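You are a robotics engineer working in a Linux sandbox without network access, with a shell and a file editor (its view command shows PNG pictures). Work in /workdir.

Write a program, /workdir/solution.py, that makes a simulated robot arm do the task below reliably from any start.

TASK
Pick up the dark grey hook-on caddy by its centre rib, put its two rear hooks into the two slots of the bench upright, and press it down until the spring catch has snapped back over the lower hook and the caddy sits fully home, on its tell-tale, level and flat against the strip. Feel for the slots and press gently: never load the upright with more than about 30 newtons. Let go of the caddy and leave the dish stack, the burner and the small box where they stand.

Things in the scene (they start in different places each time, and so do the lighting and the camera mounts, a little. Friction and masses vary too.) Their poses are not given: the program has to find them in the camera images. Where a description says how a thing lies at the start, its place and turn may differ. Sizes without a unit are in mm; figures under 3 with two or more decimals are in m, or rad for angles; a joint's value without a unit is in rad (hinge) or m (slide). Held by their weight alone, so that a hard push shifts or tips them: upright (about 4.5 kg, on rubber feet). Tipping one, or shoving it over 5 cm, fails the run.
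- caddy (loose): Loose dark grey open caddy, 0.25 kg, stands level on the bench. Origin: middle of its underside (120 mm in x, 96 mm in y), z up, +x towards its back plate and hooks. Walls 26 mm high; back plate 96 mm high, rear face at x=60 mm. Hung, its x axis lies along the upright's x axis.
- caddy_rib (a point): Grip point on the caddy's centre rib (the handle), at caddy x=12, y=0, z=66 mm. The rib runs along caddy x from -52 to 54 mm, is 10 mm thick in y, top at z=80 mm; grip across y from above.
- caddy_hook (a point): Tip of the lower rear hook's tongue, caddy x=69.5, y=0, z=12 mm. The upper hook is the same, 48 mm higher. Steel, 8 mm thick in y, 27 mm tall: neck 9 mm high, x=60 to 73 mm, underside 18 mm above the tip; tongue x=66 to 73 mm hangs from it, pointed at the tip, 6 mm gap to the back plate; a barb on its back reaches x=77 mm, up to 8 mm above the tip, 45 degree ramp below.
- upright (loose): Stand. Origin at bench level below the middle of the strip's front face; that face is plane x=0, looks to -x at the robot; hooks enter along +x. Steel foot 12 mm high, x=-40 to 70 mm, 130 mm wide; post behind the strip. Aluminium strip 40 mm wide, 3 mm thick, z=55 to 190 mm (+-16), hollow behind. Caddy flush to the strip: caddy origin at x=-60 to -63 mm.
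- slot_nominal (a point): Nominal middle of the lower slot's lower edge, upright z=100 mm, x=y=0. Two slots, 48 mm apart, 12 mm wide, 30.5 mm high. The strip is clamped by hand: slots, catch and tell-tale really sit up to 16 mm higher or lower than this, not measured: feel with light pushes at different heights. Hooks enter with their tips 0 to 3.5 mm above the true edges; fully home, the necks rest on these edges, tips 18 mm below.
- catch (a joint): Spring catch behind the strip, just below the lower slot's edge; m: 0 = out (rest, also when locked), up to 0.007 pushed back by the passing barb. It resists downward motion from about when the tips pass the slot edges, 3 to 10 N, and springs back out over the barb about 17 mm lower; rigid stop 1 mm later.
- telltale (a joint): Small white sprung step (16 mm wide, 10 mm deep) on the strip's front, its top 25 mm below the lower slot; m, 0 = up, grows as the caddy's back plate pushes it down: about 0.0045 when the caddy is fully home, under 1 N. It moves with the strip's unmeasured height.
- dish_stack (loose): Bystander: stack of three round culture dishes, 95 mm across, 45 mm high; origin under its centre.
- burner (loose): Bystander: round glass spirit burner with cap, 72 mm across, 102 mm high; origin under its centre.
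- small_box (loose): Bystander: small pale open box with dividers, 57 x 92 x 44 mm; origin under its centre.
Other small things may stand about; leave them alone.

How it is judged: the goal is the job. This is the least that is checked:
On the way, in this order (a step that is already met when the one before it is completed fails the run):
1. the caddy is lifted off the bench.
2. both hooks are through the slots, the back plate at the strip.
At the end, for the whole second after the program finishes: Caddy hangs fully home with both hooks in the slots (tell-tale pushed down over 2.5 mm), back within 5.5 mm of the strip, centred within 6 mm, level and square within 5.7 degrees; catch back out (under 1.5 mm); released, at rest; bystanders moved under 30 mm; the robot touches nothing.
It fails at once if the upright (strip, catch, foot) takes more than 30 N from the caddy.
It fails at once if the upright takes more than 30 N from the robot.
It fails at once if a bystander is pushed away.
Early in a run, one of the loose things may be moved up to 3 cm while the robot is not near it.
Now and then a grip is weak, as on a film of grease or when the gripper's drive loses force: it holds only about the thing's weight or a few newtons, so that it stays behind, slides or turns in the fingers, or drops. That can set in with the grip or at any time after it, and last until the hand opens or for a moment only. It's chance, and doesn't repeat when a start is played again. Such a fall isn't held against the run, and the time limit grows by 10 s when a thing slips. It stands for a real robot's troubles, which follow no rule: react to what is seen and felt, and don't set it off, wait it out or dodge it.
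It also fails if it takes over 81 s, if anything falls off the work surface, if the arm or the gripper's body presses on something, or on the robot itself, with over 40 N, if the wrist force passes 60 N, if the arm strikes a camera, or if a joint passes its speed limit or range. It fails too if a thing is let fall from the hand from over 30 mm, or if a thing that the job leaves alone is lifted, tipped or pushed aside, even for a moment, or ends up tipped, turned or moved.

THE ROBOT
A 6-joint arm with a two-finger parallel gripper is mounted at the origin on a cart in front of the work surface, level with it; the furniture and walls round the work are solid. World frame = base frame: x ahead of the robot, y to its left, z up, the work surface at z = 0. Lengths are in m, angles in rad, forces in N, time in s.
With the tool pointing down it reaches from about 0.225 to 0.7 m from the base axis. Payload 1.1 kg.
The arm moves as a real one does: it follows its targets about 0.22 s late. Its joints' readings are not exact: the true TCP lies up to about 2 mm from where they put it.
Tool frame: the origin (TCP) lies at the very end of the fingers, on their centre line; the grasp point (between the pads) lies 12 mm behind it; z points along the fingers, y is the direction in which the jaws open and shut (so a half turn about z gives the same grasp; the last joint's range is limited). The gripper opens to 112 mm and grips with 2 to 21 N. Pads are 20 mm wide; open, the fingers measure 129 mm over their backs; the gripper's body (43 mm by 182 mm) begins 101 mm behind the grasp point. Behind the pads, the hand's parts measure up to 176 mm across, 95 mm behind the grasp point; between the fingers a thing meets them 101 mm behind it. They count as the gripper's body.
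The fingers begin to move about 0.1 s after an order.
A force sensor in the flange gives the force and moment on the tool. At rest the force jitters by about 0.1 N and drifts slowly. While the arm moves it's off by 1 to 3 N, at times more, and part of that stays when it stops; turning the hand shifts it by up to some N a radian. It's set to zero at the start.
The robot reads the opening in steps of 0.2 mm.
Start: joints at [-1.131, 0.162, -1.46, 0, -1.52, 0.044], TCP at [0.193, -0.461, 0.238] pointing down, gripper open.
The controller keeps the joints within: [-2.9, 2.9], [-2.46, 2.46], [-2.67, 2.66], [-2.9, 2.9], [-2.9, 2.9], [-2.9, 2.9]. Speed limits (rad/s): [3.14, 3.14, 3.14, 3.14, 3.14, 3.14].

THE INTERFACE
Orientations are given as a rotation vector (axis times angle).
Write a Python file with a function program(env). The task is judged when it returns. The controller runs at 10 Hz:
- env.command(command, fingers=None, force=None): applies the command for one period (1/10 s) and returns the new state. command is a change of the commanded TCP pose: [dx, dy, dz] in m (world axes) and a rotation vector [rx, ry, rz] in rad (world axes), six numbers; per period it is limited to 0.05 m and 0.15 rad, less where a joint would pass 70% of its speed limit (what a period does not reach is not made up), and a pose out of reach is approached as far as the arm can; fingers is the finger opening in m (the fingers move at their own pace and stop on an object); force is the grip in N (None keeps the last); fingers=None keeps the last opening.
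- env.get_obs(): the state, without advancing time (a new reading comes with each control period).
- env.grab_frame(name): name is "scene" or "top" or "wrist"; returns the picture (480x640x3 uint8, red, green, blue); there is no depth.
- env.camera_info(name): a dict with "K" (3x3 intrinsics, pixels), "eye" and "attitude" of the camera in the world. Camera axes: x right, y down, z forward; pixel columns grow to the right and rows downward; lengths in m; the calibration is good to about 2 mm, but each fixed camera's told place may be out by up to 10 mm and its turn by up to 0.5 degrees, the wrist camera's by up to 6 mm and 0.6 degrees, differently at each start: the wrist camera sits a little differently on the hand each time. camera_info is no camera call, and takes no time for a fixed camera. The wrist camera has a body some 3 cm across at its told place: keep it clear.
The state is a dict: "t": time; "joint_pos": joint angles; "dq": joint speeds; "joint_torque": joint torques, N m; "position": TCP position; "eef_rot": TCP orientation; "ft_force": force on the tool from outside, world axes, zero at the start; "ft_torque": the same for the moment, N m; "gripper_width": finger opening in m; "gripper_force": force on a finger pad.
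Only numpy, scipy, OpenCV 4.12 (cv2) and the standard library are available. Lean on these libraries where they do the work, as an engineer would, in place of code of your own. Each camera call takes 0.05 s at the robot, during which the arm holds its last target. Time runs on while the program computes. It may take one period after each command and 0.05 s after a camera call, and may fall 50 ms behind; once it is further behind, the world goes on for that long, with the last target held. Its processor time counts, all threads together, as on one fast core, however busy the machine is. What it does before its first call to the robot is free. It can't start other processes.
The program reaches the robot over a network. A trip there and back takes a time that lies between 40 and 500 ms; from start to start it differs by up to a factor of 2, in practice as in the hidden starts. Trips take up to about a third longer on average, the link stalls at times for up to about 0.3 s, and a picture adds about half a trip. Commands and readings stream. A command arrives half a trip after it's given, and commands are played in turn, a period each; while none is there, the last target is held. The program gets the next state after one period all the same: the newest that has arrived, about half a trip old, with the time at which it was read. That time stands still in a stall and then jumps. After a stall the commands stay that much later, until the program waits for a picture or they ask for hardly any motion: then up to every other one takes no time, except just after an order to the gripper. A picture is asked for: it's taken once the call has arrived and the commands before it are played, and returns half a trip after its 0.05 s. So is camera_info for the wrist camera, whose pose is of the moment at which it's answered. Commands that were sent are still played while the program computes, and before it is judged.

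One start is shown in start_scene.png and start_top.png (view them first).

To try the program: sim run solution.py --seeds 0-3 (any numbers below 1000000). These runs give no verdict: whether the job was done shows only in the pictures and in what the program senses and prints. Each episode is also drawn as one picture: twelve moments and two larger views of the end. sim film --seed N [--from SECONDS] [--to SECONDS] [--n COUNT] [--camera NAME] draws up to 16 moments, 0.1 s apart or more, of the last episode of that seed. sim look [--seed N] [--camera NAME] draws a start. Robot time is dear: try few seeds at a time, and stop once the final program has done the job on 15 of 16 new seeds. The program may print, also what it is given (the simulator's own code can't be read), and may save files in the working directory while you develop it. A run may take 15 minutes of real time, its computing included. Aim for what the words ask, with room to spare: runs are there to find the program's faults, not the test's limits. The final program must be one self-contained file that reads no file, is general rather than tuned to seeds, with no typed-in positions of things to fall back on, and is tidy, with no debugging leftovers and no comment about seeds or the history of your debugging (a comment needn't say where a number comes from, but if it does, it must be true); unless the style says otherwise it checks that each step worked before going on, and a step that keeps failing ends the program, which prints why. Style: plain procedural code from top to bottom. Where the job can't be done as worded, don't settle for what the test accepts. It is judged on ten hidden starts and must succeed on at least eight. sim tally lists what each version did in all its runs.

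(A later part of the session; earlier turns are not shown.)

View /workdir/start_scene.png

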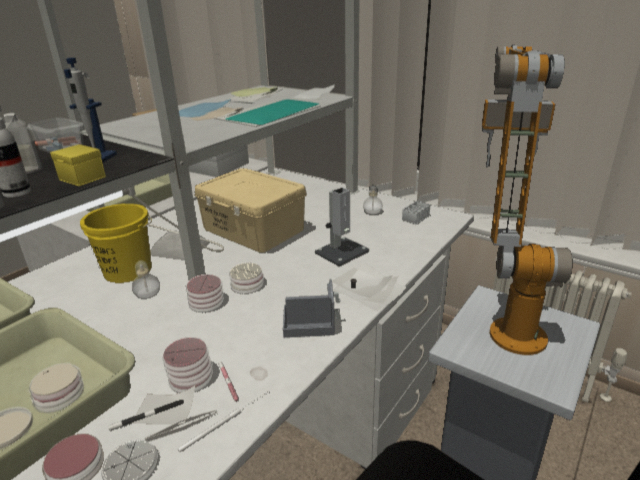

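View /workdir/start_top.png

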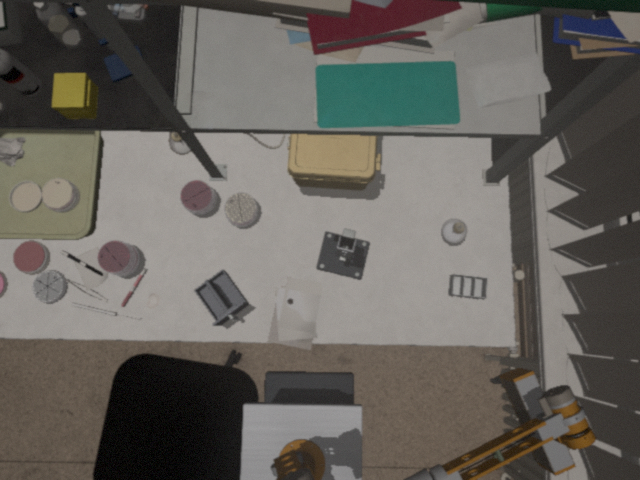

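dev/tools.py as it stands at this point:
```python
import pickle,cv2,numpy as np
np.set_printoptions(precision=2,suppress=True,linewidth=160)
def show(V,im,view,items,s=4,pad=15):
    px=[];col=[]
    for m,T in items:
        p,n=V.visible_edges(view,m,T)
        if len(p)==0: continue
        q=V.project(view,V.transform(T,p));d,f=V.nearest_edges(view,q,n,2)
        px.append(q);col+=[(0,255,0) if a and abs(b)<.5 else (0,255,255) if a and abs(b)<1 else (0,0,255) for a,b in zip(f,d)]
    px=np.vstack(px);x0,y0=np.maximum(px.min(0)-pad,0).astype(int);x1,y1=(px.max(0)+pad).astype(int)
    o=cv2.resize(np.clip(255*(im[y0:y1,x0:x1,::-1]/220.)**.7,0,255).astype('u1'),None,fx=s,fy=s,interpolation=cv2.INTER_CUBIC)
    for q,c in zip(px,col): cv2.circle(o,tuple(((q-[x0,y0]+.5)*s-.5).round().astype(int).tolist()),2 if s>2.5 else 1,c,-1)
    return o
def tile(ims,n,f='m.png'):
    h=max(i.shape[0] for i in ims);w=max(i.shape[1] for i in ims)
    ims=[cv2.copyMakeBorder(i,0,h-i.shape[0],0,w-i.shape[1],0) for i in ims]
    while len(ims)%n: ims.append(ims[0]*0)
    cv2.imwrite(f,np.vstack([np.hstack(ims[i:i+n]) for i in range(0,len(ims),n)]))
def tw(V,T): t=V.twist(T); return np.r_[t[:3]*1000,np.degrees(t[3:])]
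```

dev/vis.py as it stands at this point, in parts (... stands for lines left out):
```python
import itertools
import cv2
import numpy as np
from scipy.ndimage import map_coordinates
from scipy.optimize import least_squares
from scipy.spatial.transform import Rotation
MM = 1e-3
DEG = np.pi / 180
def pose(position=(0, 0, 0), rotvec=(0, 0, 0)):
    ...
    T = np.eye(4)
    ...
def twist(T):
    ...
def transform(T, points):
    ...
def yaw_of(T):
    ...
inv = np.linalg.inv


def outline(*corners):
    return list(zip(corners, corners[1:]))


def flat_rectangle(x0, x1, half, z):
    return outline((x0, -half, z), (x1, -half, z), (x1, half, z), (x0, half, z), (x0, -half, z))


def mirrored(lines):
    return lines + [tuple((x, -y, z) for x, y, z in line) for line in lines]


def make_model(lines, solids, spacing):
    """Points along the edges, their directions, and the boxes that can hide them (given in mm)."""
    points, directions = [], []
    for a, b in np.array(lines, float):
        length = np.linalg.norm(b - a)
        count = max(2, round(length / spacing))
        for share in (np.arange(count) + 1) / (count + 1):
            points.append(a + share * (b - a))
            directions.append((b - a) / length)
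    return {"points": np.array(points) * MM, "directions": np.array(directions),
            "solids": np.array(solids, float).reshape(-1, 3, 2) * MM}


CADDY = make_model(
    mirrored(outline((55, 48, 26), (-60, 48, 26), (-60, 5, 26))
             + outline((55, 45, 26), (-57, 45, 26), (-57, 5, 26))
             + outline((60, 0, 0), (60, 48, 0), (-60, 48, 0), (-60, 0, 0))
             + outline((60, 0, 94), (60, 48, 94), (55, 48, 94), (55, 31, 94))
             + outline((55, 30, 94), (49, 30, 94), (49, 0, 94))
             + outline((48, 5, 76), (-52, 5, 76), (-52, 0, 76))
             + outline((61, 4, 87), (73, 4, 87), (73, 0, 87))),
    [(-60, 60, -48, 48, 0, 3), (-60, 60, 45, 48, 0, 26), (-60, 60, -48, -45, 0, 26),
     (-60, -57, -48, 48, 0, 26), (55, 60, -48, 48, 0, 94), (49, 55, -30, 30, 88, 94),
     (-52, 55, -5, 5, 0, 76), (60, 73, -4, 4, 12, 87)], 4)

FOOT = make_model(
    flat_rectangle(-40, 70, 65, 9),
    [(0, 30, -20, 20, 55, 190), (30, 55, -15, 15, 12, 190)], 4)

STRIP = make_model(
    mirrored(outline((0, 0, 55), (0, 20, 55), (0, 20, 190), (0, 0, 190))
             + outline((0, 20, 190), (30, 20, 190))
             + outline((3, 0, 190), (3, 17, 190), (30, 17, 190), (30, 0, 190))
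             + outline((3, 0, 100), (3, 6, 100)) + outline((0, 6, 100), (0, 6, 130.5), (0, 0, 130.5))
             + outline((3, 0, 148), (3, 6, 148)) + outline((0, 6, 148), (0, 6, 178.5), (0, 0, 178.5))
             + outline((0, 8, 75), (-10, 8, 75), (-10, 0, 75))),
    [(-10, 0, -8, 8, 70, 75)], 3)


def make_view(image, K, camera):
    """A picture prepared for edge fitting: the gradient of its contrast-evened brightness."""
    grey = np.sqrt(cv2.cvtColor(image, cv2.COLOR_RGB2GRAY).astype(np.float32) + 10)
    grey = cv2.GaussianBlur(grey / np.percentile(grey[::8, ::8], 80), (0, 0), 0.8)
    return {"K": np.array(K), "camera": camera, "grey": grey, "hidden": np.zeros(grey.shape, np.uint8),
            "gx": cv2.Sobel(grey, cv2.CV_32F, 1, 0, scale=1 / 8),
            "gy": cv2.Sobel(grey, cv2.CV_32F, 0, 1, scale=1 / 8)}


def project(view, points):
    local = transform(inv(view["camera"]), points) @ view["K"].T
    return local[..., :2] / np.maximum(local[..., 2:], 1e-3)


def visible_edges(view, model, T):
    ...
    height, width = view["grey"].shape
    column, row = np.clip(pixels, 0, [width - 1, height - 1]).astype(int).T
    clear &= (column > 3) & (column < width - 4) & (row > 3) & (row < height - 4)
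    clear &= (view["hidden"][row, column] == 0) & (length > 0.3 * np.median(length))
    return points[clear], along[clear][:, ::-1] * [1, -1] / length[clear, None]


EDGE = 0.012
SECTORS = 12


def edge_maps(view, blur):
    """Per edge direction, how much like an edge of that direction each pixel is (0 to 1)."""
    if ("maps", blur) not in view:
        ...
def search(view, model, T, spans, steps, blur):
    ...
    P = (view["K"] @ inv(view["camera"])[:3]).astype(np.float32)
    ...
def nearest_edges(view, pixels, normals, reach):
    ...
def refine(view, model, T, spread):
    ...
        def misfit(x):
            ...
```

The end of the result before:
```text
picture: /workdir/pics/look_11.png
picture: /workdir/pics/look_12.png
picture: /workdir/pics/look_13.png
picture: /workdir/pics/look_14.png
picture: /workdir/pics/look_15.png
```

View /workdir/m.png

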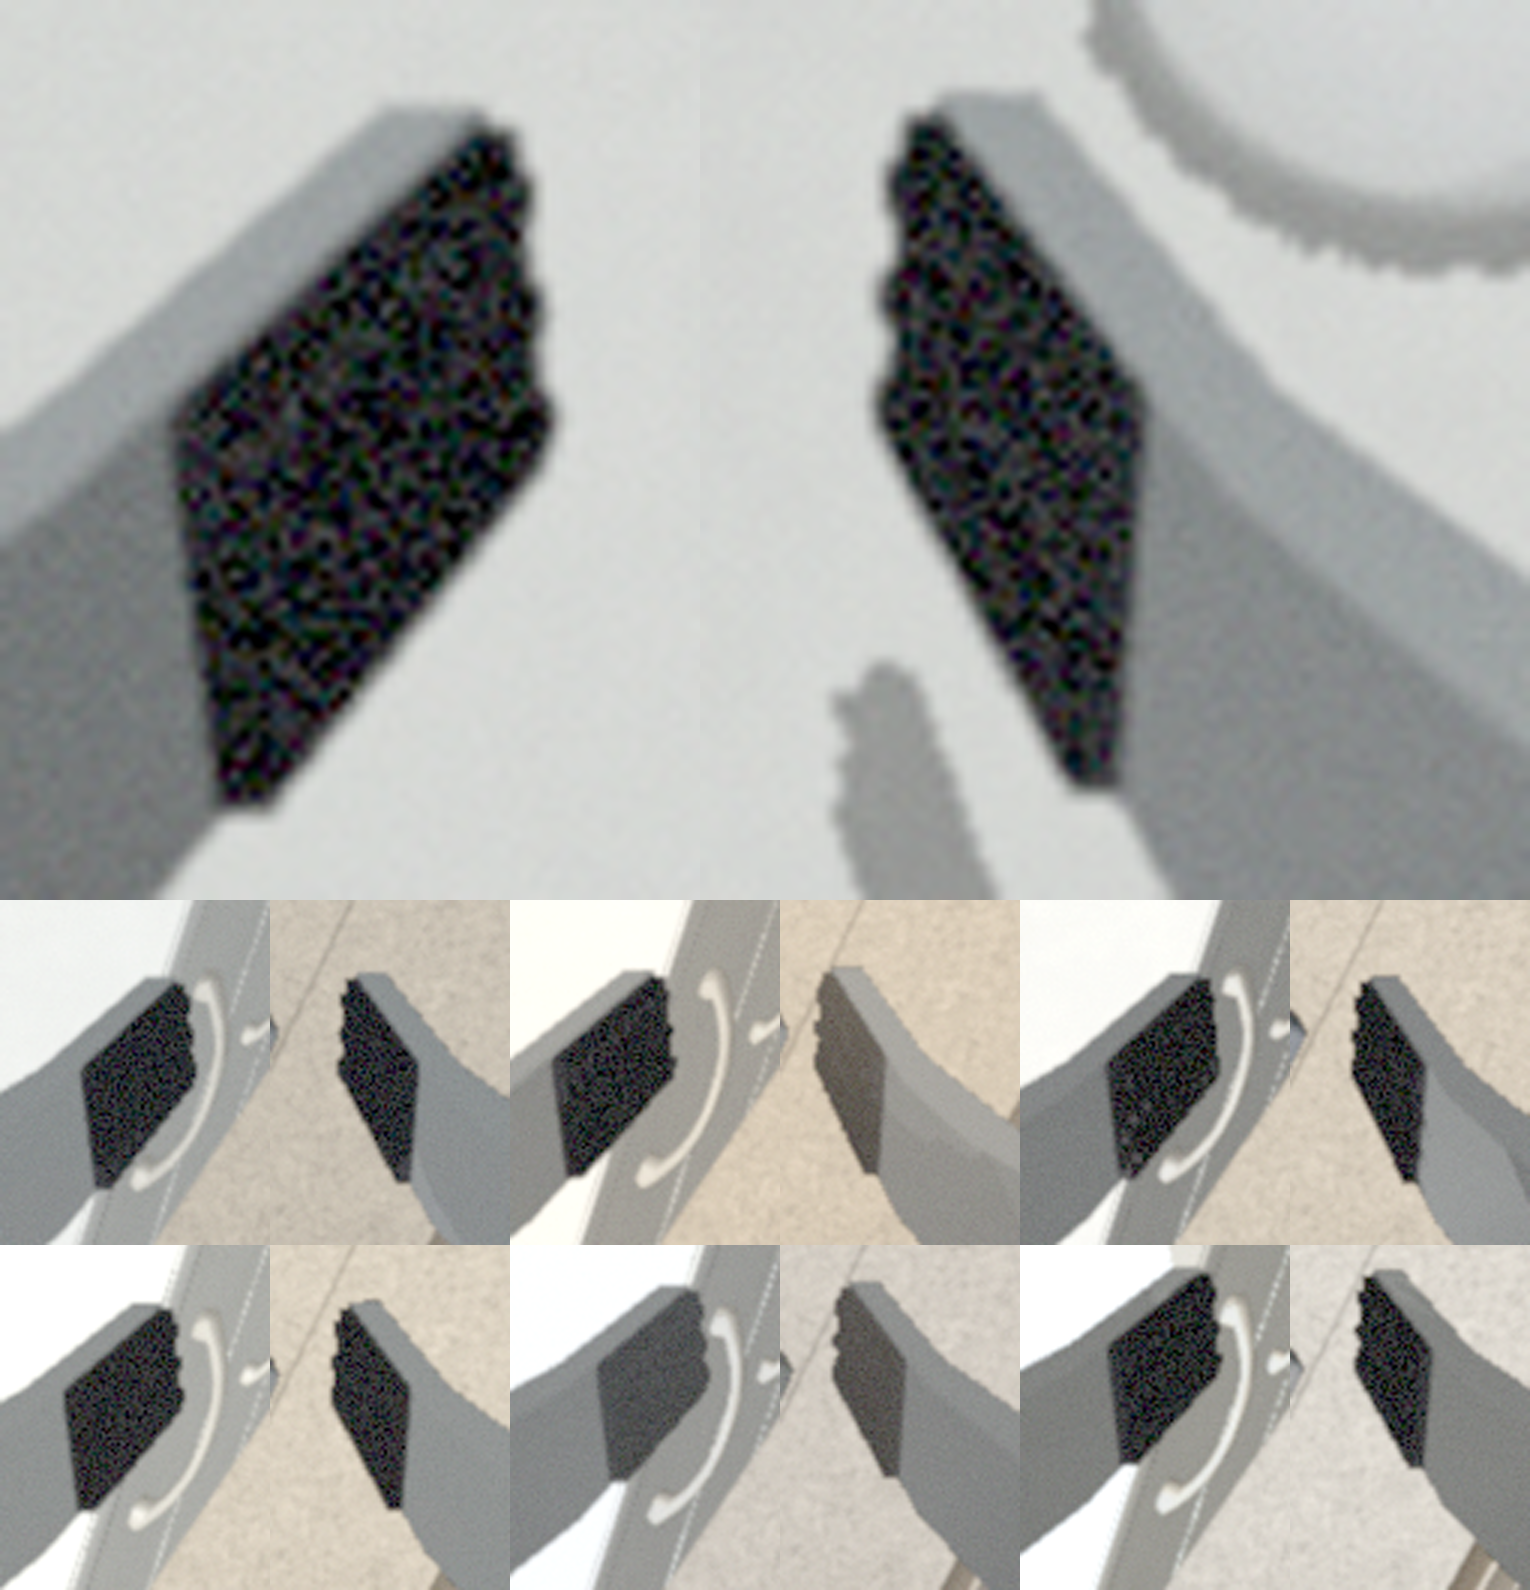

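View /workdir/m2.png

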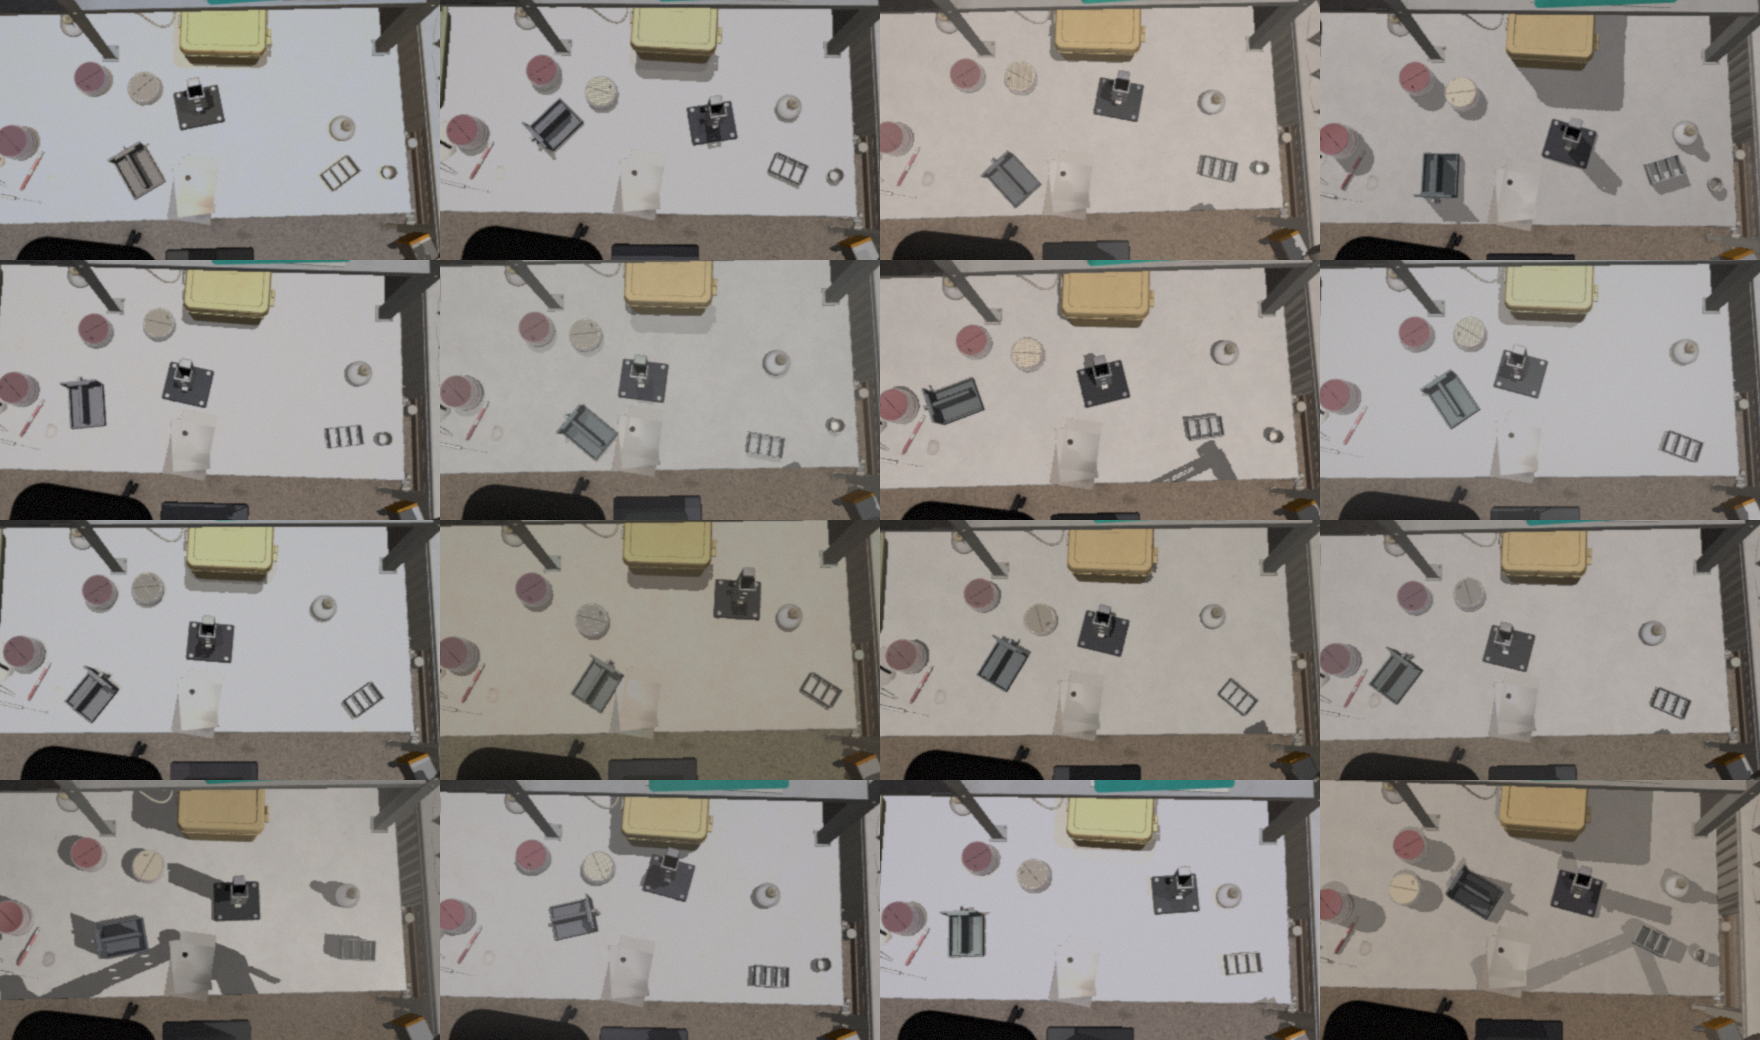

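```bash
cd /workdir; python3 - <<'E'
s=open('dev/vis.py').read()
old=s[s.index('def make_view'):s.index('def project')]
s=s.replace(old,'''def make_view(image, K, camera):
    """A picture prepared for edge fitting: its brightness relative to the bench, and the gradient."""
    grey = cv2.cvtColor(image, cv2.COLOR_RGB2GRAY).astype(np.float32)
    grey = cv2.GaussianBlur(grey / np.percentile(grey[::8, ::8], 85), (0, 0), 0.7)
    return {"K": np.array(K), "camera": camera, "grey": grey, "hidden": np.zeros(grey.shape, np.uint8),
            "gx": cv2.Sobel(grey, cv2.CV_32F, 1, 0, scale=1 / 8),
            "gy": cv2.Sobel(grey, cv2.CV_32F, 0, 1, scale=1 / 8)}


''').replace('EDGE = 0.012','EDGE = 0.016')
s=s.replace('(55, 48, 26)','(54, 48, 26)').replace('(55, 45, 26)','(54, 45, 26)').replace('(55, 48, 94), (55, 31','(54, 48, 94), (54, 31').replace('(55, 30, 94), (49, 30, 94), (49, 0, 94)','(54, 30, 94), (48, 30, 94), (48, 0, 94)').replace('(55, 60, -48','(54, 60, -48').replace('(49, 55,','(48, 54,')
s+='''

def dark_patches(view, count):
    """Places within reach where something dark and about caddy-sized lies on the light bench."""
    cell = 4 * MM
    x, y = np.meshgrid(np.arange(0.2, 0.85, cell), np.arange(-0.75, 0.75, cell), indexing="ij")
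    pixels = project(view, np.dstack([x, y, np.full_like(x, 0.02)])).astype(np.float32)
    plan = cv2.remap(view["grey"], pixels, None, cv2.INTER_LINEAR)
    plan = np.clip(plan, 0.3, 0.9)
    ring = np.zeros((51, 51), np.float32)
    cv2.circle(ring, (25, 25), 21, 1, 7)
    disc = cv2.circle(np.zeros_like(ring), (25, 25), 13, 1, -1)
    contrast = cv2.filter2D(plan, -1, ring / ring.sum() - disc / disc.sum())
    peaks = (contrast == cv2.dilate(contrast, np.ones((25, 25)))) & (np.hypot(x, y) < 0.75) & (x > 0.3)
    order = np.argsort(-contrast[peaks])[:count]
    return np.c_[x[peaks], y[peaks], 0 * x[peaks]][order]


def best_match(view, model, places, turn):
    fits = [search(view, model, pose(place), [.032, .032, 0, 0, 0, turn], [.004, .004, 1, 1, 1, 7.5 * DEG], 1.0)
            for place in places]
    print([round(float(f[1]),2) for f in fits])
    T, _ = max(fits, key=lambda fit: fit[1])
    return search(view, model, T, [.004, .004, 0, 0, 0, 6 * DEG], [.001, .001, 1, 1, 1, 2 * DEG], 1.0)
'''
open('dev/vis.py','w').write(s)
E
cat > dev/t2.py <<'E'
import sys,time;sys.path.insert(0,'dev')
import vis as V;from vis import *;from tools import *
K=np.array([[494.1876,0,325.7339],[0,494.1876,240.579],[0,0,1]]);C=pose([0.3835,-0.0463,1.3822],[-2.145,2.1452,-0.1614])
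out=[]
for i in list(range(1,9))+list(range(16,32)):
    im=cv2.imread(f'pics/look_{i}.png')[...,::-1].copy();t=time.process_time()
    v=make_view(im,K,C);P=dark_patches(v,5)
    F,f=best_match(v,FOOT,P,40*DEG)
    P2=[p for p in P if np.linalg.norm(p-F[:3,3])>.08]
    Cd,c=best_match(v,CADDY,P2,np.pi)
    print(i,tw(V,F)[[0,1,5]],round(f,2),tw(V,Cd)[[0,1,5]],round(c,2),round(time.process_time()-t,2))
    o=im[...,::-1].copy();o=cv2.resize(o,None,fx=1.5,fy=1.5)
    for m,T in((FOOT,F),(CADDY,Cd)):
        for q in project(v,transform(T,m['points'][::3])): cv2.circle(o,tuple((q*1.5+.25).round().astype(int).tolist()),0,(0,255,0))
    a,b=project(v,transform(Cd,np.array([[.06,0,.09],[.12,0,.09]])))*1.5;cv2.line(o,tuple(a.astype(int).tolist()),tuple(b.astype(int).tolist()),(0,0,255))
    out.append(o[250:530,200:680])
tile(out,4)
E
python3 dev/t2.py
python3 - <<'E'
import sys;sys.path.insert(0,'/workdir/dev')
import vis as V;from vis import *;from tools import *
im,c,o=pickle.load(open('/workdir/d/a0.pk','rb'));C=inv(pose(o['position'],o['eef_rot']))@pose(c['eye'],c['attitude']);print(tw(V,C))
for sgn,x0,pts in((-1,135,[(485,115),(515,135),(553,420),(275,805),(220,805),(170,420)]),(1,320,[(940,110),(905,120),(875,410),(1070,790),(1115,790),(1145,390)])):
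  for u,v in pts:
    d=C[:3,:3]@np.linalg.solve(c['K'],[x0+u/10-.5,270+v/10-.5,1]);print(sgn,1000*(C[:3,3]+d*(sgn*.0558-C[1,3])/d[1]))
E
```

View /workdir/m.png

```text
[0.82, 0.58, 0.27, 0.36, 0.2]
[0.69, 0.35, 0.37, 0.18]
1 [ 615.45 -239.92  -18.  ] 0.84 [ 489.81  342.45 -161.  ] 0.71 1.16
[0.83, 0.58, 0.21, 0.32, 0.29]
[0.55, 0.29, 0.35, 0.26]
2 [ 654.21 -107.39   16.  ] 0.86 [ 509.31  222.54 -112.5 ] 0.55 1.06
[0.78, 0.52, 0.31, 0.21, 0.3]
[0.64, 0.3, 0.28, 0.3]
3 [ 548.69 -203.24  -14.  ] 0.82 [ 516.71  227.88 -135.  ] 0.65 1.14
[0.74, 0.48, 0.27, 0.19, 0.1]
[0.67, 0.34, 0.2, 0.12]
4 [ 659. -197.    4.] 0.79 [ 483.29  271.88 -135.  ] 0.68 0.74
[0.79, 0.53, 0.32, 0.25, 0.26]
[0.66, 0.28, 0.32, 0.32]
5 [582.76 -78.69 -14.  ] 0.83 [444.26 375.98 -11.5 ] 0.68 1.22
[0.65, 0.68, 0.28, 0.27, 0.2]
[0.48, 0.26, 0.31, 0.28]
6 [402.47 292.71  42.  ] 0.7 [548.13   2.99  84.5 ] 0.5 1.15
[0.69, 0.43, 0.28, 0.19, 0.24]
[0.6, 0.32, 0.26, 0.31]
7 [ 570. -132.   -6.] 0.79 [520.61 150.79 142.5 ] 0.61 0.76
[0.7, 0.53, 0.3, 0.25, 0.17]
[0.64, 0.39, 0.28, 0.2]
8 [668.28  -0.02 -10.  ] 0.72 [512. 290.  86.] 0.68 0.81
[0.71, 0.48, 0.25, 0.21, 0.25]
[0.68, 0.31, 0.27, 0.3]
16 [613.37  24.47  12.  ] 0.79 [446.77 184.13  32.  ] 0.69 0.75
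[0.71, 0.72, 0.35, 0.29, 0.23]
[0.43, 0.31, 0.34, 0.32]
17 [563.75 251.18  44.  ] 0.76 [ 574.88 -173.14  -80.5 ] 0.45 0.7
[0.77, 0.55, 0.27, 0.21, 0.28]
[0.7, 0.31, 0.26, 0.32]
18 [636.14 -81.01 -10.  ] 0.79 [424.   200.59  43.  ] 0.71 0.72
[0.82, 0.51, 0.22, 0.3, 0.25]
[0.63, 0.27, 0.4, 0.32]
19 [ 509.51 -108.35  -16.  ] 0.84 [437. 240. 178.] 0.65 0.78
[0.8, 0.45, 0.28, 0.2, 0.25]
[0.65, 0.35, 0.28, 0.26]
20 [564.  62. -12.] 0.84 [516.  334.    5.5] 0.67 1.12
[0.68, 0.55, 0.19, 0.21, 0.12]
[0.63, 0.29, 0.17, 0.12]
21 [574.87  17.15  -6.  ] 0.7 [444.18 156.6   52.5 ] 0.63 1.02
[0.81, 0.6, 0.24, 0.3, 0.19]
[0.64, 0.3, 0.23, 0.31]
22 [567.72 -45.04  14.  ] 0.82 [529.77 362.16 110.5 ] 0.66 0.84
[0.83, 0.41, 0.2, 0.33, 0.2]
[0.7, 0.29, 0.35, 0.17]
23 [594.08  26.55 -16.  ] 0.85 [529.8  205.58  35.5 ] 0.71 0.79
[0.68, 0.49, 0.28, 0.2, 0.29]
[0.62, 0.31, 0.29, 0.31]
24 [571.  -3.  -4.] 0.79 [433.8  318.42 -37.5 ] 0.63 0.77
[0.49, 0.2, 0.34, 0.17, 0.05]
[0.28, 0.36, 0.19, 0.09]
25 [440.71 140.52 -34.  ] 0.5 [ 466.77 -472.13   62.  ] 0.37 0.89
[0.8, 0.52, 0.27, 0.29, 0.24]
[0.68, 0.33, 0.23, 0.21]
26 [597.92 -38.55 -14.  ] 0.82 [518.6 236.5 -30. ] 0.7 0.96
[0.8, 0.53, 0.28, 0.28, 0.2]
[0.55, 0.32, 0.23, 0.28]
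27 [553.39  59.79 -14.  ] 0.85 [485.59 364.78 -35.5 ] 0.58 0.96
[0.8, 0.54, 0.35, 0.25, 0.29]
[0.58, 0.32, 0.23, 0.34]
28 [573. -78.   2.] 0.83 [487.03 233.74 103.  ] 0.59 1.17
[0.76, 0.51, 0.29, 0.26, 0.13]
[0.64, 0.36, 0.36, 0.12]
29 [640.28 -53.04 -16.  ] 0.77 [535.48 207.93 -77.  ] 0.65 1.12
[0.7, 0.54, 0.28, 0.26, 0.24]
[0.7, 0.26, 0.34, 0.28]
30 [ 593. -245.    4.] 0.78 [490. 333.   2.] 0.73 1.18
[0.85, 0.7, 0.3, 0.25, 0.24]
[0.73, 0.3, 0.24, 0.31]
31 [ 596.69 -131.24  -16.  ] 0.85 [605.5 144.6  58. ] 0.75 1.2
[  69.06   14.15 -173.65  -10.83  -10.91   89.56]
-1 [  6.78 -55.8   -7.13]
-1 [  4.44 -55.8   -3.75]
-1 [-11.83 -55.8   -2.51]
-1 [-14.07 -55.8  -35.93]
-1 [-11.34 -55.8  -40.45]
-1 [  6.16 -55.8  -40.56]
1 [ 11.   55.8 -17.9]
1 [  8.17  55.8  -11.69]
1 [-8.13 55.8  -9.29]
1 [ -8.46  55.8  -44.16]
1 [ -5.21  55.8  -49.59]
1 [ 11.51  55.8  -49.38]
```

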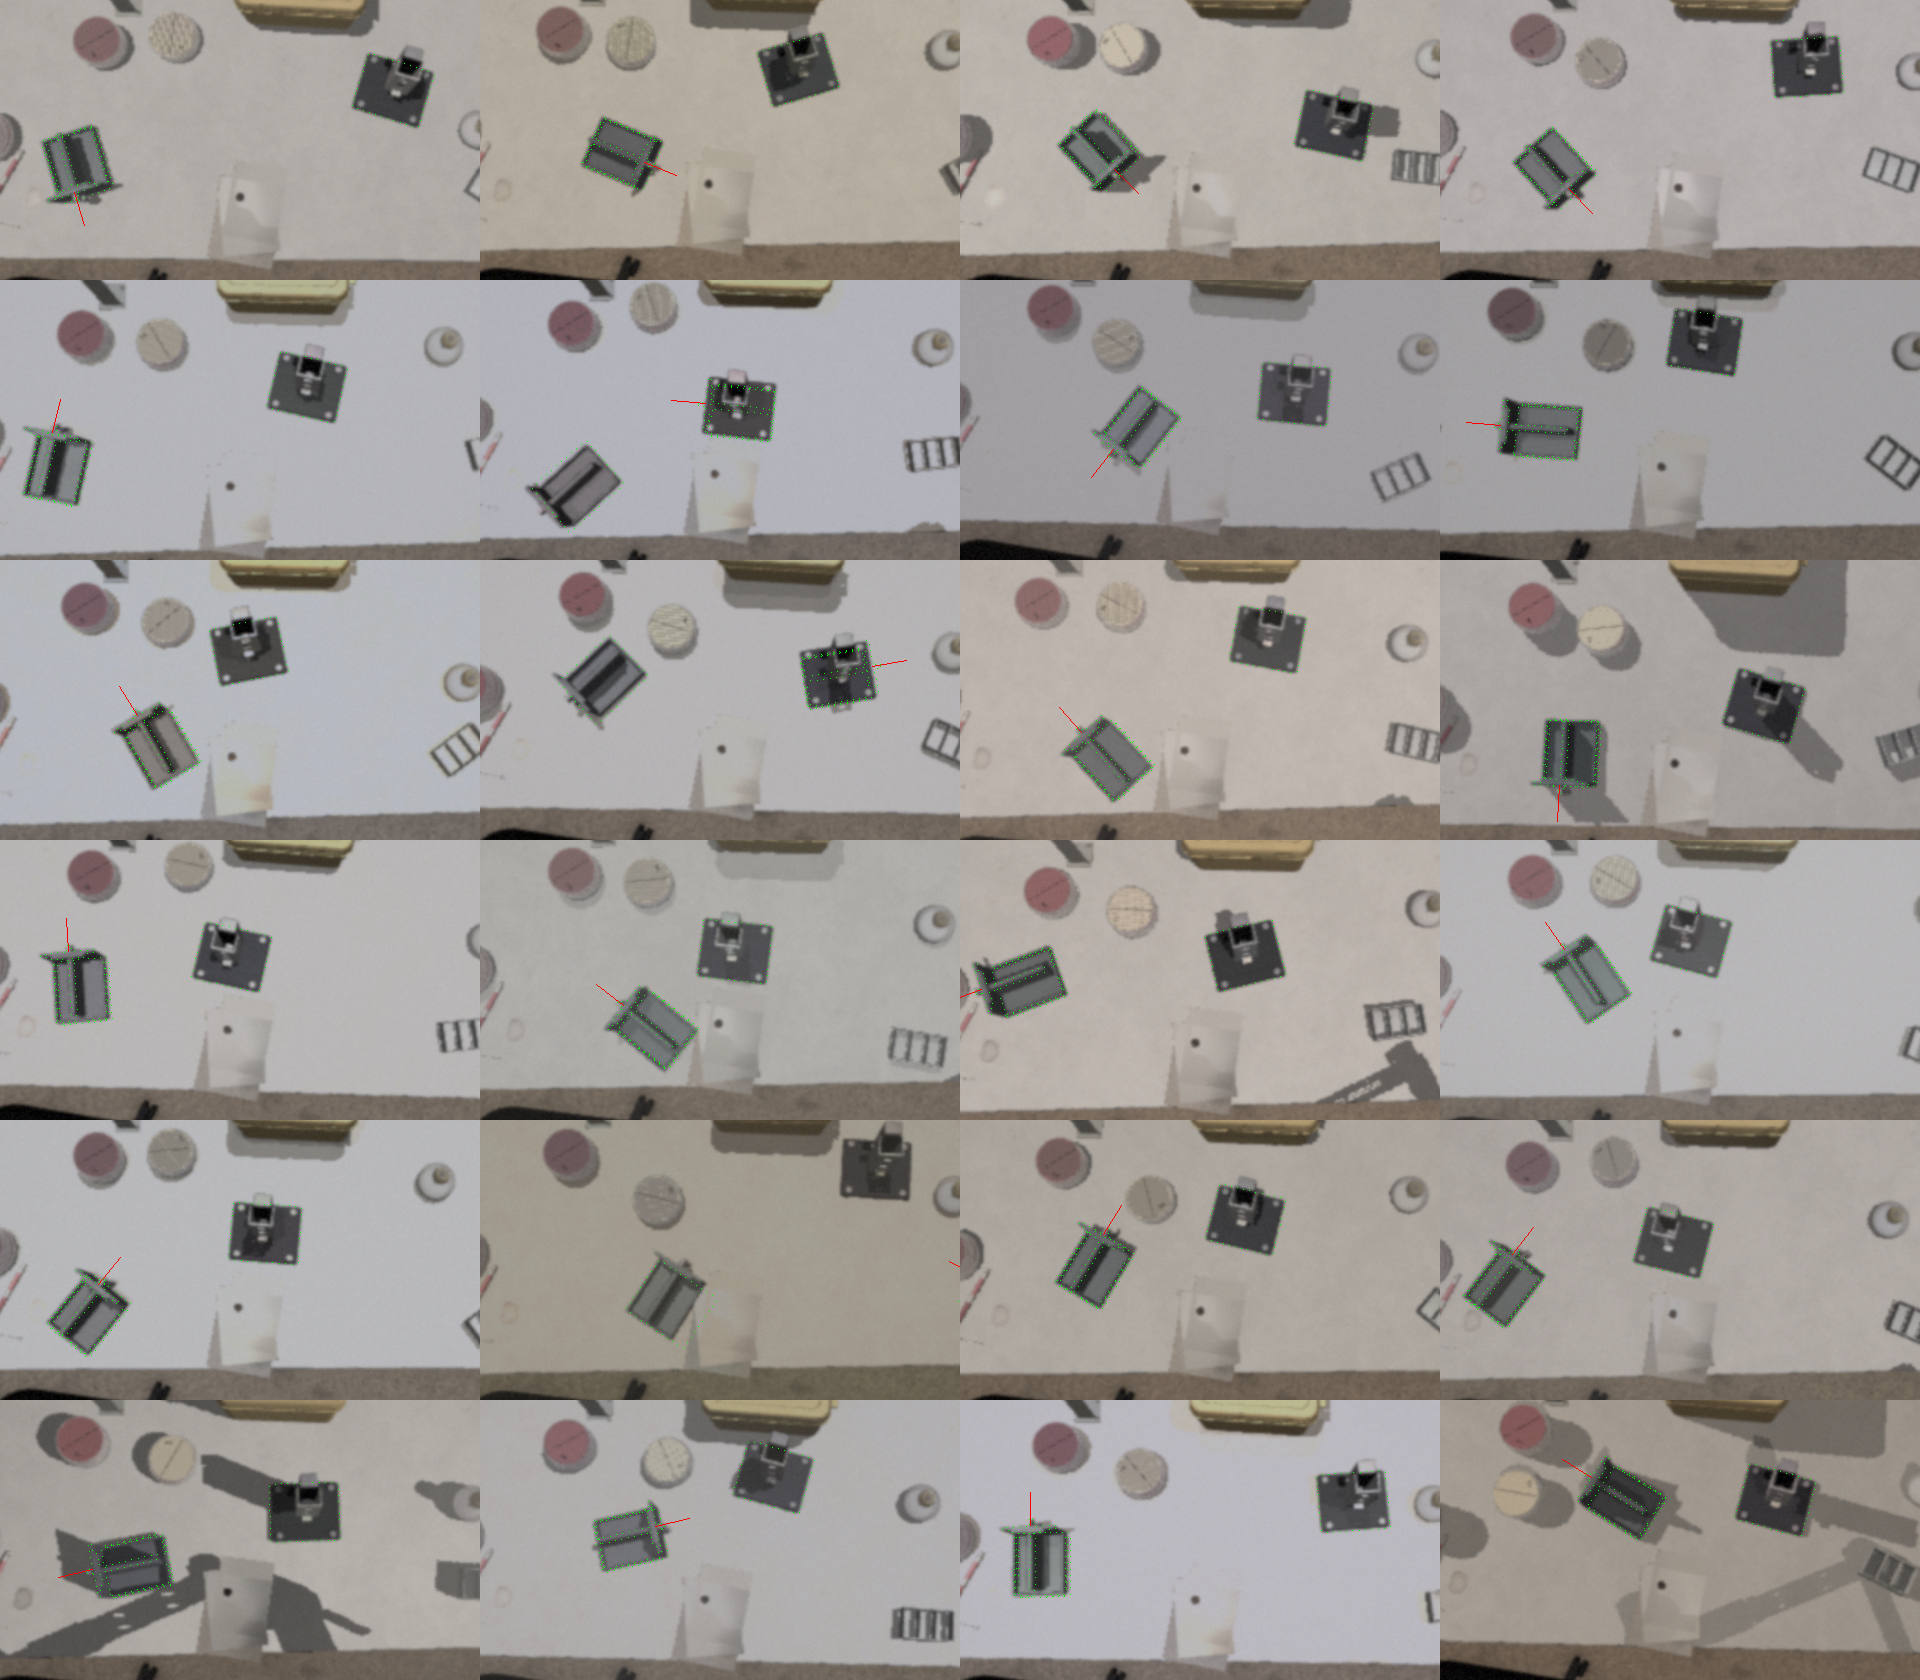

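```bash
cd /workdir; python3 - <<'E'
s=open('dev/vis.py').read()
s=s[:s.index('def best_match')].replace('< 0.75)','< 0.82)')
s=s.replace('''    flat_rectangle(-40, 70, 65, 9),
''','''    mirrored(outline((-40, 0, 7), (-40, 65, 7), (70, 65, 9), (70, 0, 9))
             + bolt(-28, 53) + bolt(58, 53)),
''')
s=s.replace(s[s.index('def flat_rect'):s.index('def mirrored')],'''def bolt(x, y):
    return outline(*[(x + 6 * np.cos(a), y + 6 * np.sin(a), 13) for a in np.linspace(0, 2 * np.pi, 7)])


''')
s+='''def survey(view):
    """Rough poses of the upright and the caddy in the overhead picture."""
    places = dark_patches(view, 4)
    feet, caddies = [], []
    for place in places:
        for fits, model, turn in ((feet, FOOT, 45 * DEG), (caddies, CADDY, np.pi)):
            T, _ = search(view, model, pose(place), [.032, .032, 0, 0, 0, turn], [.004, .004, 1, 1, 1, 7.5 * DEG], 1.0)
            fits.append(search(view, model, T, [.004, .004, 0, 0, 0, 6 * DEG], [.001, .001, 1, 1, 1, 2 * DEG], 1.0))
    foot, caddy = max(((feet[i], caddies[j]) for i, j in itertools.permutations(range(len(places)), 2)),
                      key=lambda pair: pair[0][1] + pair[1][1])
    print([round(float(f[1]),2) for f in feet+caddies])
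    return foot[0], caddy[0]


PADS = make_model(
    mirrored(outline((9, 57.5, -4), (9, 57.5, -38), (-9, 57.5, -38))
             + outline((-9, 55.8, -36), (-9, 55.8, -2), (7, 55.8, -2))), [], 2)
'''
open('dev/vis.py','w').write(s)
t=open('dev/t2.py').read()
a=t.index("    v=make_view");b=t.index("    print(i")
t=t[:a]+"    v=make_view(im,K,C);F,Cd=survey(v);f=c=0\n"+t[b:]
open('dev/t2.py','w').write(t)
E
python3 dev/t2.py
cat > dev/mot.py <<'E'


DOWN = pose(rotvec=(np.pi, 0, 0))
GRASP = pose((0.012, 0, 0.054)) @ DOWN


def wrap(angle):
    return (angle + np.pi) % (2 * np.pi) - np.pi


def measured(arm):
    return pose(arm["obs"]["position"], arm["obs"]["eef_rot"])


def step(arm, target, **gripper):
    turn = twist(target @ inv(arm["target"]))[3:]
    arm["obs"] = arm["env"].command(np.r_[target[:3, 3] - arm["target"][:3, 3], turn], **gripper)
    arm["target"] = target


def wait(arm, periods, **gripper):
    for _ in range(periods):
        step(arm, arm["target"], **gripper)


def wrist_turn(T):
    return wrap(yaw_of(T) - np.arctan2(T[1, 3], T[0, 3]))


def move(arm, goal, via=None, speed=0.35):
    start = arm["target"]
    ends = np.array([start[:3, 3], goal[:3, 3]])
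    via = ends.mean(0) if via is None else via
    yaws = [np.arctan2(T[1, 3], T[0, 3]) + wrist_turn(T) for T in (start, goal)]
    lean = [pose(rotvec=(0, 0, -yaw)) @ T for yaw, T in zip(yaws, (start, goal))]
    tilt = twist(lean[1] @ inv(lean[0]))[3:]
    length = 2 * np.linalg.norm(ends - via, axis=1).max()
    cruise = 10 * max(length / speed, (abs(yaws[1] - yaws[0]) + np.linalg.norm(tilt)) / 1.3)
    rates = np.convolve(np.ones(int(cruise) + 1), np.ones(min(5, int(cruise) + 2)))
    for s in np.cumsum(rates) / rates.sum():
        T = pose(rotvec=(0, 0, yaws[0] + s * (yaws[1] - yaws[0]))) @ pose(rotvec=s * tilt) @ lean[0]
        T[:3, 3] = (1 - s) ** 2 * ends[0] + 2 * s * (1 - s) * via + s ** 2 * ends[1]
        step(arm, T)


def look(arm):
    wait(arm, 5)
    image = arm["env"].grab_frame("wrist")
    arm["obs"] = arm["env"].get_obs()
    return make_view(image, arm["K"], measured(arm) @ arm["mount"])


def P(n,T,*a): t=twist(T);print(n,np.r_[t[:3]*1000,np.degrees(t[3:])].round(2),*a)


def program(env):
    arm = {"env": env, "obs": env.get_obs()}
    arm["target"] = measured(arm)
    top = env.camera_info("top")
    foot, caddy = survey(make_view(env.grab_frame("top"), top["K"], pose(top["eye"], top["attitude"])))
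    info = env.camera_info("wrist")
    arm["obs"] = env.get_obs()
    arm["target"] = measured(arm)
    arm["K"], told = info["K"], inv(measured(arm)) @ pose(info["eye"], info["attitude"])
    view = make_view(env.grab_frame("wrist"), arm["K"], told)
    T, s = search(view, PADS, pose(), [.008, .008, .008, 0, 0, 0], [.001] * 6, 1.5)
    T, q = refine(view, PADS, T, [.005] * 3 + [1e-4, 1e-4, .005]); P('pads',T,s,q)
    arm["mount"] = inv(T) @ told
    move(arm, foot @ pose((-.10, 0, .17), (0, -30 * DEG, 0)) @ DOWN)
    view = look(arm)
    foot, s = search(view, FOOT, foot, [.045, .045, 0, 0, 0, 8 * DEG], [.002, .002, 1, 1, 1, 2 * DEG], 1.5)
    foot, q = refine(view, FOOT, foot, [.01, .01, .002, .002, .002, .05]); P('foot',foot,s,q)
    strip, s = search(view, STRIP, foot, [.005, .003, .02, 0, 0, 0], [.001] * 6, 1.5)
    strip, q = refine(view, STRIP, strip, [.01, .01, .01, .002, .002, .05]); P('strip',strip,s,q)
    wait(arm,1,fingers=.05)
    move(arm, pose((0, 0, .1)) @ caddy @ GRASP)
    view = look(arm)
    caddy, s = search(view, CADDY, caddy, [.045, .045, 0, 0, 0, 8 * DEG], [.002, .002, 1, 1, 1, 2 * DEG], 1.5)
    caddy, q = refine(view, CADDY, caddy, [.01, .01, .002, .002, .002, .05]); P('caddy',caddy,s,q)
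    caddy = pose((*caddy[:2, 3], 0), (0, 0, yaw_of(caddy)))
    move(arm, pose((0, 0, .05)) @ caddy @ GRASP)
    move(arm, caddy @ GRASP,speed=.1)
    view=look(arm)
    wait(arm, 12, fingers=0, force=21)
    move(arm, pose((0, 0, .07)) @ caddy @ GRASP, speed=.1)
    def inhand(view):
        T, q = refine(view, CADDY, measured(arm) @ inv(GRASP), [.004, .004, .004, .02, .05, .02]); P('held',GRASP@inv(measured(arm))@T,q)
        return inv(T)@measured(arm)
    held=inhand(look(arm))
    def at(gap,y=0,z=0): return strip@pose((-.077-gap,y,.08975+z))@held
    move(arm,at(.045),via=transform(foot,np.array([-.16,(inv(foot)@caddy)[1,3],.13])),speed=.2)
    for gap in (.02,.008,None):
        view=look(arm);held=inhand(view)
        T,q=refine(view,STRIP,strip,[.004,.004,.004,.002,.002,.02]);P('strip',T,q)
        T2,q=refine(view,FOOT,foot,[.004,.004,.004,.002,.002,.02]);P('foot',T2,q)
        strip=pose((*T[:2,3],strip[2,3]),(0,0,yaw_of(strip)))
        if gap: move(arm,at(gap))
    move(arm,at(.002,.008));wait(arm,10);f0=arm['obs']['ft_force']
    for g in np.arange(1,-8,-.7)*MM:
        step(arm,at(g,.008));wait(arm,8);f=strip[:3,:3].T@(arm['obs']['ft_force']-f0)
        P(f'g {g*1000:.1f}',inv(at(0,.008))@measured(arm),f.round(1))
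        if np.linalg.norm(f)>12: break
    move(arm,at(.004,.008));held=inhand(look(arm));move(arm,at(.004));wait(arm,10);f0=arm['obs']['ft_force']
    for g in np.r_[np.arange(2,-16,-1.5),-16]*MM:
        step(arm,at(g));wait(arm,5);f=strip[:3,:3].T@(arm['obs']['ft_force']-f0)
        P(f'g {g*1000:.1f}',inv(at(0))@measured(arm),f.round(1))
        if np.linalg.norm(f)>8: return
    inhand(look(arm))
    for z in np.arange(0,-28,-1)*MM:
        step(arm,at(-.016,0,z));wait(arm,4);f=strip[:3,:3].T@(arm['obs']['ft_force']-f0)
        P(f'z {z*1000:.1f}',inv(at(0))@measured(arm),f.round(1))
        if np.linalg.norm(f)>17: break
    inhand(look(arm))
    wait(arm,10,fingers=.05);look(arm)
E
cat > dev/wrap.py <<'E'


_program = program
def program(env):
    import pickle, time, os
    np.set_printoptions(precision=2,suppress=True,linewidth=170)
    log = {'frames': [], 'obs': [], 'info': {}}
    class W:
        def command(s, c, fingers=None, force=None):
            o = env.command(c, fingers=fingers, force=force); log['obs'].append((np.array(c), fingers, force, o)); return o
        def get_obs(s): return env.get_obs()
        def grab_frame(s, n):
            im = env.grab_frame(n); log['frames'].append((n, im, env.get_obs())); return im
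        def camera_info(s, n):
            c = env.camera_info(n); log['info'][n] = (c, env.get_obs()); return c
    try: _program(W())
    finally:
        k = '%d' % (log['info']['top'][0]['K'][0][0] * 1000 % 1e6 + log['info']['top'][0]['eye'][0]*1e6)
        n = len(os.listdir('d')); pickle.dump(log, open(f'd/run{n}.pk', 'wb')); print('log', n)
E
cat dev/vis.py dev/mot.py dev/wrap.py > dev/x.py; sim run dev/x.py --seeds 4
```

```text
[0.67, 0.47, 0.26, 0.24, 0.55, 0.71, 0.36, 0.28]
1 [ 616.52 -240.07  -17.  ] 0 [ 489.81  342.45 -161.  ] 0 0.9
[0.67, 0.51, 0.22, 0.24, 0.52, 0.55, 0.28, 0.34]
2 [ 655.74 -109.03   17.  ] 0 [ 509.31  222.54 -112.5 ] 0 0.93
[0.65, 0.5, 0.3, 0.27, 0.51, 0.65, 0.29, 0.31]
3 [ 548.45 -204.19  -13.  ] 0 [ 516.71  227.88 -135.  ] 0 1.08
[0.64, 0.48, 0.23, 0.22, 0.47, 0.68, 0.32, 0.26]
4 [ 659. -197.    4.] 0 [ 483.29  271.88 -135.  ] 0 0.84
[0.66, 0.42, 0.26, 0.23, 0.45, 0.68, 0.28, 0.32]
5 [583.74 -78.97 -13.  ] 0 [444.26 375.98 -11.5 ] 0 0.79
[0.58, 0.22, 0.56, 0.22, 0.5, 0.3, 0.71, 0.28]
6 [543.61   7.03  -5.5 ] 0 [414.12 293.29 133.  ] 0 0.8
[0.63, 0.26, 0.45, 0.23, 0.47, 0.3, 0.61, 0.24]
7 [ 569.72 -132.24   -5.5 ] 0 [520.61 150.79 142.5 ] 0 1.0
[0.58, 0.25, 0.22, 0.49, 0.47, 0.29, 0.29, 0.68]
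8 [669.12  -1.14  -9.5 ] 0 [512. 290.  86.] 0 1.06
[0.63, 0.39, 0.24, 0.21, 0.48, 0.69, 0.28, 0.28]
16 [613.16  25.42  11.  ] 0 [446.77 184.13  32.  ] 0 1.08
[0.58, 0.58, 0.26, 0.26, 0.45, 0.78, 0.49, 0.49]
17 [ 569.38 -180.84    9.5 ] 0 [576.71 254.71 135.  ] 0 0.85
[0.63, 0.5, 0.23, 0.24, 0.44, 0.71, 0.3, 0.33]
18 [636. -82. -11.] 0 [424.   200.59  43.  ] 0 0.79
[0.67, 0.41, 0.2, 0.24, 0.5, 0.65, 0.29, 0.45]
19 [ 511.29 -108.78  -17.  ] 0 [437. 240. 178.] 0 0.87
[0.67, 0.4, 0.24, 0.26, 0.56, 0.67, 0.28, 0.36]
20 [564.  62. -13.] 0 [516.  334.    5.5] 0 0.94
[0.57, 0.46, 0.22, 0.27, 0.46, 0.63, 0.31, 0.23]
21 [574.88  17.14  -7.5 ] 0 [444.18 156.6   52.5 ] 0 0.97
[0.66, 0.5, 0.22, 0.25, 0.49, 0.66, 0.31, 0.24]
22 [567.48 -44.07  13.  ] 0 [529.77 362.16 110.5 ] 0 0.85
[0.67, 0.35, 0.24, 0.23, 0.52, 0.71, 0.33, 0.27]
23 [594.07  26.52 -15.  ] 0 [529.8  205.58  35.5 ] 0 1.17
[0.63, 0.43, 0.27, 0.26, 0.49, 0.63, 0.28, 0.24]
24 [570.75  -3.85  -5.5 ] 0 [433.8  318.42 -37.5 ] 0 1.46
[0.65, 0.4, 0.24, 0.29, 0.51, 0.66, 0.35, 0.29]
25 [ 693.72 -252.24   -3.5 ] 0 [465.   139.73 -34.  ] 0 1.08
[0.64, 0.43, 0.24, 0.22, 0.52, 0.7, 0.33, 0.24]
26 [596.97 -38.26 -13.  ] 0 [518.6 236.5 -30. ] 0 0.96
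[0.67, 0.42, 0.22, 0.25, 0.57, 0.58, 0.29, 0.33]
27 [554.19  58.45 -13.  ] 0 [485.59 364.78 -35.5 ] 0 0.9
[0.65, 0.47, 0.28, 0.28, 0.53, 0.59, 0.34, 0.25]
28 [573. -78.   2.] 0 [487.03 233.74 103.  ] 0 0.82
[0.61, 0.25, 0.45, 0.25, 0.49, 0.42, 0.65, 0.36]
29 [640.26 -53.03 -15.  ] 0 [535.48 207.93 -77.  ] 0 0.93
[0.63, 0.45, 0.23, 0.24, 0.48, 0.73, 0.26, 0.35]
30 [ 594. -245.    4.] 0 [490. 333.   2.] 0 0.96
[0.67, 0.55, 0.25, 0.25, 0.49, 0.75, 0.3, 0.31]
31 [ 596.71 -131.22  -15.  ] 0 [605.5 144.6  58. ] 0 1.11
seed 4: ran (36.5 s, 1.36 s of it while the program computed)
  peaks (forces smoothed over 0.04 s; joint_speed as a share of its limit): {'wrist_N': 11.95, 'joint_speed': 0.28}
  printed:
    [0.66, 0.43, 0.26, 0.23, 0.47, 0.69, 0.29, 0.32]
    pads [ 1.94 -0.12  3.76  0.   -0.   -0.26] 0.63602996 0.9313725490196079
    foot [ 589.28 -100.66   -0.71   -0.15   -1.12  -14.06] 0.5667314 0.738562091503268
    strip [ 590.53 -101.      3.67   -0.06   -0.32  -14.03] 0.5671399 0.6625514403292181
    caddy [455.17 374.2   -1.46  -0.8   -0.01 -11.28] 0.610541 0.776173285198556
    held [-0.54  0.55 -4.58 -0.1   0.25  0.09] 0.737410071942446
    held [-0.52  0.41 -4.62 -0.25  0.24  0.13] 0.7410071942446043
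    strip [ 589.14 -101.14    3.98    0.06    0.01  -13.97] 0.8167539267015707
    foot [ 589.18 -100.87   -0.61   -0.14   -1.1   -14.06] 0.7596899224806202
    held [-0.58  0.41 -4.57 -0.25  0.28  0.1 ] 0.7410071942446043
    strip [ 589.67 -100.98    6.54   -0.01   -0.17  -14.04] 0.6105769230769231
    foot [ 589.73 -100.32   -0.44   -0.14   -1.1   -13.99] 0.7107438016528925
    held [-0.51  0.39 -4.47 -0.19  0.26  0.07] 0.697841726618705
    strip [ 589.17 -101.46    6.74   -0.02   -0.03  -14.04] 0.5815217391304348
    foot [ 588.73 -100.94    0.64   -0.15   -1.11  -13.85] 0.39669421487603307
    g 1.0 [-0.54  2.09 -2.86 -0.16  0.33 -0.04] [-0.7 -0.1 -0.1]
    g 0.3 [-0.32  2.18 -2.6  -0.16  0.25 -0.32] [-3.6 -0.1  0.6]
    g -0.4 [-0.16  2.09 -2.62 -0.15  0.19 -0.21] [-6.2  0.4  1.7]
    g -1.1 [-0.09  2.1  -2.28 -0.17  0.1  -0.21] [-7.  -0.1  1.9]
    g -1.8 [-0.03  2.11 -2.06 -0.18  0.   -0.2 ] [-7.9 -0.3  2. ]
    g -2.5 [ 0.03  2.1  -1.8  -0.19 -0.09 -0.2 ] [-8.9 -0.3  2.1]
    g -3.2 [ 0.09  2.13 -1.57 -0.2  -0.19 -0.2 ] [-9.3  0.1  2.3]
    g -3.9 [ 0.15  2.12 -1.34 -0.21 -0.29 -0.2 ] [-10.5  -0.1   2.4]
    g -4.6 [ 0.22  2.14 -1.11 -0.22 -0.38 -0.19] [-11.2   0.1   2.5]
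    g -5.3 [ 0.31  2.13 -0.95 -0.23 -0.47 -0.2 ] [-11.8  -0.6   3.1]
    held [-0.64  0.46 -4.53 -0.15  0.35  0.13] 0.697841726618705
    g 2.0 [-1.99  2.03 -3.11 -0.15  0.38 -0.05] [ 0.1 -0.6  0.2]
    g 0.5 [ 0.26  1.36 -3.08 -0.14  0.39 -0.31] [-0.2 -1.1  0.3]
    g -1.0 [ 1.79  1.69 -2.98 -0.12  0.39 -0.12] [-0.4  0.4  0.3]
    g -2.5 [ 3.18  1.73 -2.91 -0.11  0.37 -0.06] [-0.4  0.9  0.5]
    g -4.0 [ 3.56  1.79 -2.59 -0.11  0.21 -0.05] [-2.8  1.4  1.3]
    g -5.5 [ 3.8   1.86 -2.   -0.15  0.04 -0.06] [-7.   1.6  2.2]
    g -7.0 [ 3.97  1.85 -1.54 -0.17 -0.17 -0.05] [-8.6  1.9  2.8]
    log 18
seed 4 drawn, picture: /workdir/pics/film_3_4.png
1 run
```

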